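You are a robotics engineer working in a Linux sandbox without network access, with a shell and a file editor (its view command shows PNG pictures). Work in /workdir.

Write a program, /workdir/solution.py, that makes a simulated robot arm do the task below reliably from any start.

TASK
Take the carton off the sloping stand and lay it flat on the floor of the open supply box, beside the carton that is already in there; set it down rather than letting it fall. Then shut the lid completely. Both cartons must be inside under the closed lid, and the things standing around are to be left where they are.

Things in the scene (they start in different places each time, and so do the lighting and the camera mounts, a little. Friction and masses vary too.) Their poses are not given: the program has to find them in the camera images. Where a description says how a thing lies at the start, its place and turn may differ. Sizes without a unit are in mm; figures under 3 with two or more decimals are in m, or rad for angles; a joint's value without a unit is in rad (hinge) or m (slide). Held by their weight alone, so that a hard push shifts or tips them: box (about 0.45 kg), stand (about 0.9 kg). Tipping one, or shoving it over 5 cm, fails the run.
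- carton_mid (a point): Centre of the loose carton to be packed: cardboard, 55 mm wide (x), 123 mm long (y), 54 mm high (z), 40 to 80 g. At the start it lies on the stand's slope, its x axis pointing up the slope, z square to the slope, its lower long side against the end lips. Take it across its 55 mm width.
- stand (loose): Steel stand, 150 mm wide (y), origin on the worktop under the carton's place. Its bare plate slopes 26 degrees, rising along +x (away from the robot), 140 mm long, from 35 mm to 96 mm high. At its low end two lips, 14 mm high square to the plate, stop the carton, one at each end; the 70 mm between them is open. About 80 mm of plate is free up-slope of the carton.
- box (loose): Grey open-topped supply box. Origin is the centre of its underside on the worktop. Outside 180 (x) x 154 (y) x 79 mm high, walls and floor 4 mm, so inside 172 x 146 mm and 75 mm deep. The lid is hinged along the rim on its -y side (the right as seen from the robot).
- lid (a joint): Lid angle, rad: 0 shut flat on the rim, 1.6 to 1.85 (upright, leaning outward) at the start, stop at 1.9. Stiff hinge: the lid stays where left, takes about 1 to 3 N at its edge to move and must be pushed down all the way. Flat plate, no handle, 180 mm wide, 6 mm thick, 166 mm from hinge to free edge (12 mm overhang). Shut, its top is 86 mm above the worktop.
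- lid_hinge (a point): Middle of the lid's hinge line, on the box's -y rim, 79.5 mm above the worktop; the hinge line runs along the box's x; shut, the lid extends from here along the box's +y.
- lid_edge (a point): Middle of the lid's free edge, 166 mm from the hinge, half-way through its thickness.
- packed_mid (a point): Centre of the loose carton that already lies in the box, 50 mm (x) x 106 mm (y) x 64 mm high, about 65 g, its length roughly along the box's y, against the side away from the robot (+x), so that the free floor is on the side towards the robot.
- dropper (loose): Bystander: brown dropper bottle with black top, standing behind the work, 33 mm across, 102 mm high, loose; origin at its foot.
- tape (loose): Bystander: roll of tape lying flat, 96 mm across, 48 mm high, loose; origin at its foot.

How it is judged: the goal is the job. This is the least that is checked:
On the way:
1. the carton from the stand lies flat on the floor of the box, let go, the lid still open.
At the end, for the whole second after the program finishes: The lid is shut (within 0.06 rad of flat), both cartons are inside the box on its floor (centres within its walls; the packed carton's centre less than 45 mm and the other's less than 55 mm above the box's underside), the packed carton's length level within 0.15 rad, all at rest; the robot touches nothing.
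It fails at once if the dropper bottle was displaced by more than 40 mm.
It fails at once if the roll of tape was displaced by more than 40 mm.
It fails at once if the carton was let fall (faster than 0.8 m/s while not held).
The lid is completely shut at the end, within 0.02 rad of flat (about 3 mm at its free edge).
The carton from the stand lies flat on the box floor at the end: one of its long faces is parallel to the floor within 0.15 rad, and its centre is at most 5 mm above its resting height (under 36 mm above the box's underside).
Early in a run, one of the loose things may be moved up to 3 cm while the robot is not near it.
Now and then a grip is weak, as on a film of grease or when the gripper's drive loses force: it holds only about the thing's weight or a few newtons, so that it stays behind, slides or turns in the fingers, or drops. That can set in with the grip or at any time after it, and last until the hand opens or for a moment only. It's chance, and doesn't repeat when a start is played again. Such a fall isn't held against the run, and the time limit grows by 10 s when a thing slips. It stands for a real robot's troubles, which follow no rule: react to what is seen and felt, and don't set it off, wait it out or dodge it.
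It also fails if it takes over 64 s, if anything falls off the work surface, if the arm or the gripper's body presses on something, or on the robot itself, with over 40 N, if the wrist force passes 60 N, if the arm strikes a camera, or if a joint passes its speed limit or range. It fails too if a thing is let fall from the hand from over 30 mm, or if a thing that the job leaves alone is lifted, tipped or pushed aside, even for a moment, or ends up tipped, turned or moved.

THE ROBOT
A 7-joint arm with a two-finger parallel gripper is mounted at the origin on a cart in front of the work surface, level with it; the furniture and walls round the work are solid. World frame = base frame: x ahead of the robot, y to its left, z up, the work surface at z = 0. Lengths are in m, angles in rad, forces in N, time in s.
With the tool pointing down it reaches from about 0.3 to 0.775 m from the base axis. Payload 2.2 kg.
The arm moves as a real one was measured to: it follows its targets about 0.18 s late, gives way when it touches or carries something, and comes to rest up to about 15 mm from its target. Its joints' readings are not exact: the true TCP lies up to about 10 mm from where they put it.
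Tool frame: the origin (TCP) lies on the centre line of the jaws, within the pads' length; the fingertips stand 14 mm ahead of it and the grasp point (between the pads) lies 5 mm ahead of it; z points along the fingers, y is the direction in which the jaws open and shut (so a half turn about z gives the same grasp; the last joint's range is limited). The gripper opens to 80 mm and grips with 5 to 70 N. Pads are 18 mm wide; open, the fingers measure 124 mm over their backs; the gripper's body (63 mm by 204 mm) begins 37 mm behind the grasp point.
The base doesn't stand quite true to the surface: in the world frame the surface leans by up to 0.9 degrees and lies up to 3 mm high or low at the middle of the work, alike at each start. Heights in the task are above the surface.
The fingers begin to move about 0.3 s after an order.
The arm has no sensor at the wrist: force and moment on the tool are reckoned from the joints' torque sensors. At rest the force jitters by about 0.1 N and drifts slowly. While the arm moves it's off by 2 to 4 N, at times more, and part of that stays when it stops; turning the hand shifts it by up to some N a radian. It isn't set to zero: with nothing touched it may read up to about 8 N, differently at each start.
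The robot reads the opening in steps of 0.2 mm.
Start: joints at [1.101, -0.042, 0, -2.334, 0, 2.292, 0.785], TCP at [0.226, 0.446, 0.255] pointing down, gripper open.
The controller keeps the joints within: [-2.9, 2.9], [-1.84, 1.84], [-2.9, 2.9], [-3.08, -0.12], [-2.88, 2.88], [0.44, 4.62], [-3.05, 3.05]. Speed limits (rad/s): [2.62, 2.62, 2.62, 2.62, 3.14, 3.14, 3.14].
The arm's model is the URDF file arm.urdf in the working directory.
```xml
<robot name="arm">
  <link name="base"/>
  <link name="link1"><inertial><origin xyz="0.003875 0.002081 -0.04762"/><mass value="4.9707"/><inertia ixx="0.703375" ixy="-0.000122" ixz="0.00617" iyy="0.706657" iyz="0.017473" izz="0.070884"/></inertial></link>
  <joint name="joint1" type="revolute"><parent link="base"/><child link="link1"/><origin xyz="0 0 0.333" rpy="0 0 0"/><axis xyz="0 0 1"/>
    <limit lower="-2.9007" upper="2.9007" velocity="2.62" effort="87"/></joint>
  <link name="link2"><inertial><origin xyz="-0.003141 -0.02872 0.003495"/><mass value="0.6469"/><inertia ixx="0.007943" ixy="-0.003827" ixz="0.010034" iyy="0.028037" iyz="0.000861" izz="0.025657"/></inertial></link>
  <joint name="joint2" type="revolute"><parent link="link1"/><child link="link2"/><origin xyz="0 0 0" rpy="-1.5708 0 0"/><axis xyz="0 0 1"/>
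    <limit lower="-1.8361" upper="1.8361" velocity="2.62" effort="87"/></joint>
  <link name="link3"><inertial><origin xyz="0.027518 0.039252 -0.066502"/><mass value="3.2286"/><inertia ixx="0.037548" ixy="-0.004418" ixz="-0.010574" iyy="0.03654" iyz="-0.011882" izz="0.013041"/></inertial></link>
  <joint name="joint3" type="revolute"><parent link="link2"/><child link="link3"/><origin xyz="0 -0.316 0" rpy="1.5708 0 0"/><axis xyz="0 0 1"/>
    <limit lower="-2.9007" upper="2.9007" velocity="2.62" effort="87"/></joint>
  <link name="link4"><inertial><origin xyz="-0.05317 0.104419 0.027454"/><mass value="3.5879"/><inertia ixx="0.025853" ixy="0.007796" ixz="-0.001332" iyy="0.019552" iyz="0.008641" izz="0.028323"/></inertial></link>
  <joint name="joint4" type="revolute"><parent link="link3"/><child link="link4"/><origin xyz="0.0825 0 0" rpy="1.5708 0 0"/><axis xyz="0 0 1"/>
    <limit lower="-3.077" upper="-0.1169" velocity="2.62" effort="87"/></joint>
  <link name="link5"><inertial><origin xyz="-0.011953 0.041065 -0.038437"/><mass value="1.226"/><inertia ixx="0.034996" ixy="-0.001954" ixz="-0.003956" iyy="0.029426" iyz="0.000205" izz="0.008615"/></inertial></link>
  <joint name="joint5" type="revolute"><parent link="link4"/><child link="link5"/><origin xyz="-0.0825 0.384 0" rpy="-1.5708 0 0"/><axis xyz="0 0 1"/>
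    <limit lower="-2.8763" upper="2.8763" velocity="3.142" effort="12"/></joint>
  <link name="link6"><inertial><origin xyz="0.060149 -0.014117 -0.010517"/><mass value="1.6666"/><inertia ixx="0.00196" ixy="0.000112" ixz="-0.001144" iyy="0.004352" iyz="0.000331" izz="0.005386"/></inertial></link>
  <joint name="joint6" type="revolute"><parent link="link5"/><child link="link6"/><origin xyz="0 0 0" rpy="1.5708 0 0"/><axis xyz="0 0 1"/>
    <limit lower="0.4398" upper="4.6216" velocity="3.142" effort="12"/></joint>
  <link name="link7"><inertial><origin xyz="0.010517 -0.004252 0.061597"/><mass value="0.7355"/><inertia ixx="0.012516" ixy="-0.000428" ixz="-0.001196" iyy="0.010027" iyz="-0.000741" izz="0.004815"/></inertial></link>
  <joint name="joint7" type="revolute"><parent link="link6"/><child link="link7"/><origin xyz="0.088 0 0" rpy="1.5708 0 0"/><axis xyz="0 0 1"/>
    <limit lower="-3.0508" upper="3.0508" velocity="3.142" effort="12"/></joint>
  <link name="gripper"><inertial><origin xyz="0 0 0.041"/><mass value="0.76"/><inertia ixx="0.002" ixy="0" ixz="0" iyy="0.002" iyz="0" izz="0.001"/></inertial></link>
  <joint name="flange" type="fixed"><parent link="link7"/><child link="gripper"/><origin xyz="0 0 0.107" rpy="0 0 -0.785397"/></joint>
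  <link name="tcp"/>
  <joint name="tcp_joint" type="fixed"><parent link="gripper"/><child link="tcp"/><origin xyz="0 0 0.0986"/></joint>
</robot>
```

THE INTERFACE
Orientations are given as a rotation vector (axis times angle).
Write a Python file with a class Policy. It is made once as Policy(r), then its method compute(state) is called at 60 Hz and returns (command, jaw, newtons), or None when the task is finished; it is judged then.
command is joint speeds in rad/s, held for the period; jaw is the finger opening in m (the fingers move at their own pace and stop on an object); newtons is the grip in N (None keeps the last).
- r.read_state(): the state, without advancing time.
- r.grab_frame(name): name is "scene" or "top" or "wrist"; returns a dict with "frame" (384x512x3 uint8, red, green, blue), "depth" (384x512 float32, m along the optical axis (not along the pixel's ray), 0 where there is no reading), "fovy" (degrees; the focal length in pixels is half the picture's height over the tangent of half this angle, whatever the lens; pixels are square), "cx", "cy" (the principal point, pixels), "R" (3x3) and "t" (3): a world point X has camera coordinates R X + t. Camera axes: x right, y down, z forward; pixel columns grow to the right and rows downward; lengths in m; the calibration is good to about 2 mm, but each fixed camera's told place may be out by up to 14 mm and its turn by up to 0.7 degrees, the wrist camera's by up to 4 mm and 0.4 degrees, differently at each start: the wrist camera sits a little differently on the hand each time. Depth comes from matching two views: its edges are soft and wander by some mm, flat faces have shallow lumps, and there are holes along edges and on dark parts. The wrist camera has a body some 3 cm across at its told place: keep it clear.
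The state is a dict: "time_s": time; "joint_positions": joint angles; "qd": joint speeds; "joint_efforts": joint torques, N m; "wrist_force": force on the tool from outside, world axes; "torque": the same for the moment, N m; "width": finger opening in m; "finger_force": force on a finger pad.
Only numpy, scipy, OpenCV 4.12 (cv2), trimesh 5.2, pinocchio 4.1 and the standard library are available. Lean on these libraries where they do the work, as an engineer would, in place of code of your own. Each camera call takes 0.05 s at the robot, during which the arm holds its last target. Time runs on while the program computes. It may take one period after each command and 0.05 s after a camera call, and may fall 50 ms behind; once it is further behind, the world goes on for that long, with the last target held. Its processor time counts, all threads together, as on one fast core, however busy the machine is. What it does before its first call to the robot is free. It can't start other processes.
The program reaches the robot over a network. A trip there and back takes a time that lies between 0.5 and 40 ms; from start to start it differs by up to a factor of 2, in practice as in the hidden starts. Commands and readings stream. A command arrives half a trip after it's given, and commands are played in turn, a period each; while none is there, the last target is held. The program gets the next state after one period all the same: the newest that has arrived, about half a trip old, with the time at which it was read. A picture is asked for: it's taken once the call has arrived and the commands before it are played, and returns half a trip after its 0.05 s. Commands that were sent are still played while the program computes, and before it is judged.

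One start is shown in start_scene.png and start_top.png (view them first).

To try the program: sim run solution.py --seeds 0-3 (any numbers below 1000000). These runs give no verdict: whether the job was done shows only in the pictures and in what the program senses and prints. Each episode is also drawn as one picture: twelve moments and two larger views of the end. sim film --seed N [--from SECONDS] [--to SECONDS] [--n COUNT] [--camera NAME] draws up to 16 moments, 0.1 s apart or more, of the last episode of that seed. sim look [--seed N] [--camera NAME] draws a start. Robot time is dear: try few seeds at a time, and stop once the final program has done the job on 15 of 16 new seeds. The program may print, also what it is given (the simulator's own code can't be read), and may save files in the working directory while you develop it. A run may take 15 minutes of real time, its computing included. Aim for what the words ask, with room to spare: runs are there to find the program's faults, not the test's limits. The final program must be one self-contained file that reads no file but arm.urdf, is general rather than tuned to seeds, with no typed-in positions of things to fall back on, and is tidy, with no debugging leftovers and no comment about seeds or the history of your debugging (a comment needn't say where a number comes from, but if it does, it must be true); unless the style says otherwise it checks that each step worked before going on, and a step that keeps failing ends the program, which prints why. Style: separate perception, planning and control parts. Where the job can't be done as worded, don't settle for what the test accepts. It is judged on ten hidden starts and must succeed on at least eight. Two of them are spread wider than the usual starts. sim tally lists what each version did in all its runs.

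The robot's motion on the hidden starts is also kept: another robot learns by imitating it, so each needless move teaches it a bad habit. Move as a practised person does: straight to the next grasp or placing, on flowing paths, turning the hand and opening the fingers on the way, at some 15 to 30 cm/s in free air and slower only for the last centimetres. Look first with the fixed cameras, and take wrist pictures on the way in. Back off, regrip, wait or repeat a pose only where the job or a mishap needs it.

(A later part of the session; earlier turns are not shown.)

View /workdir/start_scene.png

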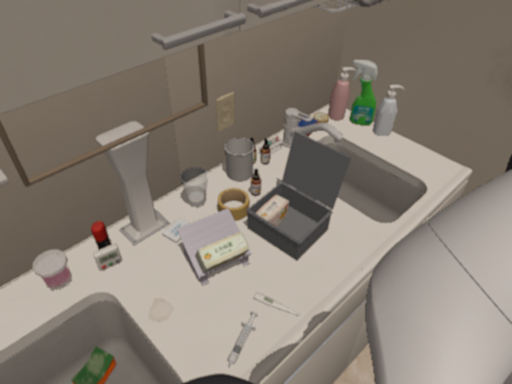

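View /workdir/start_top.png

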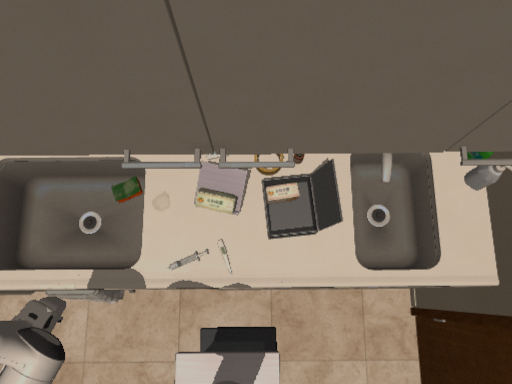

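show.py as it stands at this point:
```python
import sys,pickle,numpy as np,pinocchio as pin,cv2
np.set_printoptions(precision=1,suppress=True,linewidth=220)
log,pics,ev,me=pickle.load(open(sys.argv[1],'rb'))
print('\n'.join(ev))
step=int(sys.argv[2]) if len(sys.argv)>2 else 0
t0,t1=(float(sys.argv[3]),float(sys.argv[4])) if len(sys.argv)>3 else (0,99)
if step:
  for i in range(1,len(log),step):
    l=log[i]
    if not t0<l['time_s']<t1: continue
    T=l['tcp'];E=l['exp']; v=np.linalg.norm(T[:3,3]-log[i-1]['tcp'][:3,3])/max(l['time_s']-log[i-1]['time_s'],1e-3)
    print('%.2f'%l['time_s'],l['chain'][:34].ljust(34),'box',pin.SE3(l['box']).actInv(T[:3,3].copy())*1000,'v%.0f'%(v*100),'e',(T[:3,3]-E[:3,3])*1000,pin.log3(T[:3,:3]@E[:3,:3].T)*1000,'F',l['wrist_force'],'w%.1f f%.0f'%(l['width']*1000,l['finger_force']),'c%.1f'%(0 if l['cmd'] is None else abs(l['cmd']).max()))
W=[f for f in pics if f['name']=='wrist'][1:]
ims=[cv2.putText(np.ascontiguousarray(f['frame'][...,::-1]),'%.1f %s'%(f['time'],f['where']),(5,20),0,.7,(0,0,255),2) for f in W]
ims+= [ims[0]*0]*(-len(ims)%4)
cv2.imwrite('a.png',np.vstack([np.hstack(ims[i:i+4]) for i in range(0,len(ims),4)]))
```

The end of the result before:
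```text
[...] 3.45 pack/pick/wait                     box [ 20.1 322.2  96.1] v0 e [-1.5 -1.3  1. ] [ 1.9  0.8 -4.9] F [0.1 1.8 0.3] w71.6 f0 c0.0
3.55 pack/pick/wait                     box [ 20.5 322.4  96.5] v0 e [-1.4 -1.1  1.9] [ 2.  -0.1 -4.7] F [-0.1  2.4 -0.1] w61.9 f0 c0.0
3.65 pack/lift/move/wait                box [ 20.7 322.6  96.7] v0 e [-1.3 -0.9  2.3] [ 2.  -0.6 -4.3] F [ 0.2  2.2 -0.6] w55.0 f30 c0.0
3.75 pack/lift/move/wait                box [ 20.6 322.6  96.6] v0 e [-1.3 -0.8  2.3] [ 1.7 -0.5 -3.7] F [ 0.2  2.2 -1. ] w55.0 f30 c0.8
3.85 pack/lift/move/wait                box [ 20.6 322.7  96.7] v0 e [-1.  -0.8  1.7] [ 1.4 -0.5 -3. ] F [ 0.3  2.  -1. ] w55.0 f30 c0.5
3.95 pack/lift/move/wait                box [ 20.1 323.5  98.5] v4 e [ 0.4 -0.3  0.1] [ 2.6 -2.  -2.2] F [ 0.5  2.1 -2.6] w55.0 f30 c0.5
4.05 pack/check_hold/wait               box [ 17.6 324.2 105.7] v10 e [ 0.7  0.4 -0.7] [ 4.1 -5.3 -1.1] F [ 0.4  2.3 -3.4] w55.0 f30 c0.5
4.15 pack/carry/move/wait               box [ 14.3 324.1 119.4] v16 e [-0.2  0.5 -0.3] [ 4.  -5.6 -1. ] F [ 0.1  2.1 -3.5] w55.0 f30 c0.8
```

```bash
cd /workdir; python show.py d/r_19033_1709.pkl 5 7.3 9.2|cut -c1-200|tail -n +9; echo; python show.py d/r_19053_1755.pkl 5 7.3 9.2|cut -c1-200|tail -n +9; python - <<'E'
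import pickle,glob,numpy as np
for f in sorted(glob.glob('d/r_*')+glob.glob('old/r_*')):
    log=pickle.load(open(f,'rb'))[0]
    print(f,[round(l['finger_force']) for l in log if l['jaw']==0 and .05<l['width']<.057 and 'pack' in l['chain']][::15])
E
sim tally
```

```text
7.31 pack/set_down/press/move/wait      box [-31.3   2.5  84.2] v12 e [ 0.1  0.4 -1.7] [-0.5  0.7  0.7] F [-0.9  0.2 -1.5] w55.2 f18 c0.1
7.39 pack/set_down/press/move/wait      box [-30.9   2.6  75.4] v10 e [ 0.5  0.4 -1.8] [-1.1  0.5  1.3] F [-0.9 -0.5 -1.4] w55.2 f18 c0.1
7.47 pack/set_down/press/move/wait      box [-30.7   2.8  69. ] v6 e [ 0.7  0.6 -1.3] [-1.6 -0.2  1.8] F [-1.2 -0.2 -1.9] w55.2 f18 c0.1
7.56 pack/set_down/press/move/wait      box [-31.1   2.9  65. ] v4 e [ 0.5  0.7 -0.3] [-1.8 -0.7  1.9] F [-0.8  0.  -1.1] w55.2 f18 c0.1
7.64 pack/set_down/press/wait           box [-31.5   2.9  62.6] v3 e [0.1 0.8 0.9] [-1.9 -0.7  1.6] F [-0.7 -0.1 -1. ] w55.2 f18 c0.1
7.72 pack/set_down/press/wait           box [-31.8   2.8  60.6] v2 e [-0.3  0.7  1.8] [-1.9 -0.6  1.2] F [-0.5  0.1 -0.5] w55.2 f18 c0.1
7.81 pack/set_down/press/wait           box [-32.    2.8  58.4] v3 e [-0.5  0.7  2.3] [-1.7 -0.6  0.7] F [-1.   0.  -0.7] w55.2 f18 c0.0
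7.89 pack/set_down/press/wait           box [-32.    2.7  56.2] v2 e [-0.5  0.7  2.3] [-1.6 -0.7  0.3] F [-1.5  0.3  0.7] w55.2 f18 c0.0
7.97 pack/set_down/press/wait           box [-32.1   2.6  54.9] v1 e [-0.6  0.6  2.6] [-1.8 -0.9  0.1] F [-1.5  0.3  0.9] w55.2 f18 c0.0
8.06 pack/set_down/press/wait           box [-32.1   2.6  54.5] v0 e [-0.6  0.6  3.1] [-2.  -1.   0.1] F [-1.4  0.1  0.7] w55.2 f18 c0.0
8.14 pack/set_down/press/wait           box [-32.1   2.6  54.4] v0 e [-0.6  0.6  3.5] [-2.  -1.   0.1] F [-1.3  0.   0.7] w55.2 f18 c0.0
8.22 pack/set_down/press/wait           box [-32.1   2.6  54.3] v0 e [-0.6  0.6  3.5] [-1.9 -0.8 -0. ] F [-1.3  0.   0.8] w55.2 f18 c0.0
8.31 pack/set_down/press/wait           box [-32.1   2.6  54. ] v1 e [-0.6  0.6  3.3] [-1.7 -0.4 -0.3] F [-1.4  0.   0.9] w55.2 f18 c0.0
8.39 pack/set_down/press/wait           box [-32.1   2.6  53.4] v1 e [-0.6  0.5  2.8] [-1.6  0.  -0.4] F [-1.6 -0.   0.7] w55.2 f18 c0.0
8.47 pack/set_down/let_go/wait          box [-32.1   2.5  52.8] v1 e [-0.6  0.5  2.2] [-1.6  0.2 -0.3] F [-1.5 -0.1  0.7] w55.2 f18 c0.0
8.56 pack/set_down/let_go/wait          box [-32.1   2.5  52.4] v0 e [-0.6  0.5  1.7] [-1.7  0.3 -0.2] F [-1.5 -0.1  0.2] w55.2 f18 c0.2
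8.64 pack/set_down/let_go/wait          box [-32.1   2.5  52.3] v0 e [-0.6  0.4  1.5] [-1.6  0.3 -0.2] F [-1.1 -0.1 -0.3] w55.2 f18 c0.4
8.72 pack/set_down/let_go/wait          box [-32.1   2.5  52.3] v0 e [-0.5  0.3  1. ] [-1.3  0.3 -0.1] F [-1.2  0.  -0.3] w55.2 f18 c0.0
8.81 pack/withdraw/move/wait            box [-32.1   2.5  52.3] v0 e [-0.3  0.2  0.3] [-0.9  0.3 -0. ] F [-1.1  0.  -0.7] w58.3 f0 c0.2
8.89 pack/withdraw/move/wait            box [-32.1   2.5  52.3] v0 e [-0.1  0.1 -0.2] [-0.5  0.3  0.1] F [-1.1 -0.  -0.9] w59.9 f0 c0.3
8.97 pack/withdraw/move/wait            box [-32.1   2.5  52.3] v0 e [-0.1  0.  -0.7] [-0.3  0.2  0.1] F [-1.2 -0.1 -1.1] w60.1 f0 c0.5
9.06 pack/withdraw/move/wait            box [-31.6   2.4  53.2] v3 e [ 0.5 -0.2 -1.4] [-0.9 -1.5  0.1] F [-1.9 -0.1 -2.2] w60.3 f0 c0.5
9.14 pack/withdraw/move/wait            box [-30.    2.2  57.2] v7 e [ 2.  -0.7 -1.4] [-2.7 -7.   0. ] F [-1.5 -0.3 -2.3] w60.3 f0 c0.6

7.36 pack/set_down/press/move/wait      box [-30.    0.5  88.6] v13 e [-0.2  0.3 -1.2] [1.1 0.4 1.1] F [-0.1  1.6  0.8] w55.2 f12 c0.1
7.44 pack/set_down/press/move/wait      box [-29.9   0.6  78.6] v11 e [-0.1  0.3 -2.1] [1.2 0.8 0.6] F [0.7 1.1 0.5] w55.2 f12 c0.1
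7.53 pack/set_down/press/move/wait      box [-29.8   0.7  70.6] v8 e [ 0.1  0.4 -2.3] [ 1.3  0.4 -0.1] F [ 0.4  1.1 -0.5] w55.2 f12 c0.1
7.61 pack/set_down/press/move/wait      box [-29.9   0.7  65.7] v5 e [ 0.1  0.4 -1.6] [ 1.3 -0.3 -0.3] F [ 1.1  1.6 -0. ] w55.2 f12 c0.1
7.69 pack/set_down/press/move/wait      box [-30.1   0.6  62.9] v3 e [-0.2  0.3 -0.3] [ 0.9 -0.6 -0.4] F [0.9 1.1 0.1] w55.2 f12 c0.1
7.78 pack/set_down/press/wait           box [-30.3   0.6  61. ] v2 e [-0.4  0.4  1. ] [ 0.5 -0.7 -0.1] F [0.8 1.4 0.2] w55.2 f12 c0.1
7.86 pack/set_down/press/wait           box [-30.6   0.7  59.1] v3 e [-0.6  0.5  1.9] [ 0.3 -0.5  0.8] F [0.9 1.2 0.5] w55.2 f12 c0.0
7.94 pack/set_down/press/wait           box [-30.6   0.8  57. ] v2 e [-0.7  0.6  2.2] [ 0.4 -0.5  1.4] F [0.5 1.2 1.8] w55.2 f12 c0.0
8.03 pack/set_down/press/wait           box [-30.6   0.6  55.4] v2 e [-0.7  0.5  2.4] [ 0.6 -0.8  1.1] F [0.5 1.3 1.9] w55.2 f12 c0.0
8.11 pack/set_down/press/wait           box [-30.7   0.5  54.4] v1 e [-0.8  0.3  2.6] [ 0.4 -0.8  0.9] F [0.5 1.3 1.9] w55.2 f12 c0.0
8.19 pack/set_down/press/wait           box [-30.8   0.5  53.8] v0 e [-0.8  0.4  2.6] [ 0.4 -0.7  1. ] F [0.8 1.4 1.9] w55.2 f12 c0.0
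8.28 pack/set_down/press/wait           box [-30.7   0.5  53.6] v0 e [-0.8  0.3  2.6] [ 0.5 -0.5  1. ] F [1.  1.4 2. ] w55.2 f12 c0.0
8.36 pack/set_down/press/wait           box [-30.7   0.5  53.3] v0 e [-0.8  0.3  2.5] [ 0.6 -0.2  0.9] F [0.5 1.2 1.8] w55.2 f12 c0.0
8.44 pack/set_down/press/wait           box [-30.7   0.5  53.1] v0 e [-0.8  0.3  2.2] [0.7 0.1 0.7] F [0.7 1.3 1.8] w55.2 f12 c0.0
8.53 pack/set_down/let_go/wait          box [-30.7   0.5  52.8] v0 e [-0.8  0.3  1.9] [0.7 0.3 0.7] F [1.  1.5 1.7] w55.2 f12 c0.0
8.61 pack/set_down/let_go/wait          box [-30.7   0.5  52.5] v0 e [-0.8  0.3  1.7] [0.7 0.2 0.7] F [0.9 1.6 1.6] w55.2 f12 c0.1
8.69 pack/set_down/let_go/wait          box [-30.7   0.5  52.4] v0 e [-0.7  0.3  1.5] [0.6 0.1 0.7] F [0.8 1.6 1.5] w55.2 f12 c0.2
8.78 pack/set_down/let_go/wait          box [-30.7   0.5  52.4] v0 e [-0.6  0.3  1.2] [0.5 0.1 0.6] F [0.9 1.5 1.2] w55.2 f12 c0.1
8.86 pack/set_down/let_go/wait          box [-30.7   0.5  52.4] v0 e [-0.4  0.2  0.7] [0.4 0.  0.4] F [0.8 1.7 0.7] w56.1 f0 c0.1
8.94 pack/withdraw/move/wait            box [-30.7   0.6  52.4] v0 e [-0.2  0.2  0.2] [ 0.4 -0.1  0.5] F [1.  1.7 0.6] w60.6 f0 c0.0
9.03 pack/withdraw/move/wait            box [-30.7   0.7  52.4] v0 e [-0.   0.2 -0.2] [ 0.4 -0.2  0.4] F [0.9 1.8 0.6] w61.7 f0 c0.4
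9.11 pack/withdraw/move/wait            box [-30.7   0.7  52.4] v0 e [ 0.   0.2 -0.8] [ 0.2 -0.3  0.5] F [0.8 1.7 0.5] w61.9 f0 c0.4
9.19 pack/withdraw/move/wait            box [-30.    0.5  53.8] v3 e [ 0.7 -0.2 -1.8] [-1.6 -2.1  0.6] F [ 0.7  1.5 -0.4] w61.9 f0 c0.3
d/r_19023_1705.pkl [0, 30, 30, 30, 30, 30, 30, 30, 30, 30, 30, 30, 30, 30, 30]
d/r_19026_1711.pkl [0, 30, 30, 30, 30, 30, 30, 30, 30, 30, 30, 30, 30, 30, 30, 30, 30, 30]
d/r_19029_1710.pkl [0, 30, 30, 30, 30, 30, 30, 30, 30, 30, 30, 30, 30, 30, 30, 30, 30, 30, 30]
d/r_19031_1744.pkl []
d/r_19033_1709.pkl [0, 18, 18, 18, 18, 18, 18, 18, 18, 18, 18, 18, 18, 18, 18, 18, 18, 18, 18, 18]
d/r_19050_1752.pkl [0, 30, 30, 30, 30, 30, 30, 30, 30, 30, 30, 9, 30, 30, 30, 30, 30, 30, 30]
d/r_19051_1763.pkl [0, 30, 30, 30, 30, 30, 30, 30, 30, 30, 30, 30, 30, 30, 30, 30, 30, 30]
d/r_19053_1755.pkl [0, 30, 30, 30, 30, 13, 12, 12, 12, 12, 12, 12, 12, 12, 12, 12, 12, 12, 12]
old/r_18473_1336.pkl [0, 30, 30, 30, 30, 30, 30, 30, 30, 30, 30, 30, 30, 30, 30, 30, 30, 30]
old/r_18678_1456.pkl [0, 30, 30, 30, 30, 30, 30, 30, 30, 30, 30, 30, 30]
old/r_18679_1454.pkl [0, 30, 30, 30, 30, 30, 30, 30, 30, 30, 30, 30, 30, 30]
old/r_18682_1451.pkl [0, 30, 30, 30, 30, 30, 30, 30, 30, 30, 30, 30, 30, 30, 30, 30, 30]
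old/r_18682_1452.pkl [0, 30, 30, 30, 30, 30, 30, 30, 30, 30, 30, 30, 30, 30, 30, 30]
old/r_18704_1483.pkl [0, 30, 30, 30, 30, 30, 30, 30, 30, 30, 30, 30, 30, 30, 30, 30, 30]
old/r_18704_1486.pkl [0, 30, 30, 30, 30, 30, 30, 30, 30, 30, 30, 30, 30, 30]
version 1, probe.py: 6 runs, on seeds 0-5; peak wrist force 0 N, highest fall 0 mm, largest shift of a thing to be left alone 0 mm
version 2, probe2.py: 3 runs, on seeds 0-2; peak wrist force 2 N, highest fall 0 mm, largest shift of a thing to be left alone 0 mm
version 3, dbg.py: 1 runs, on seeds 0; peak wrist force 13 N, highest fall 0 mm, largest shift of a thing to be left alone 0 mm
version 4, dbg.py: 6 runs, on seeds 1-6; peak wrist force 14 N, highest fall 0 mm, largest shift of a thing to be left alone 0 mm
version 5, dbg.py: 8 runs, on seeds 6-13; peak wrist force 13 N, highest fall 0 mm, largest shift of a thing to be left alone 0 mm
The program as it stands hasn't run.
```

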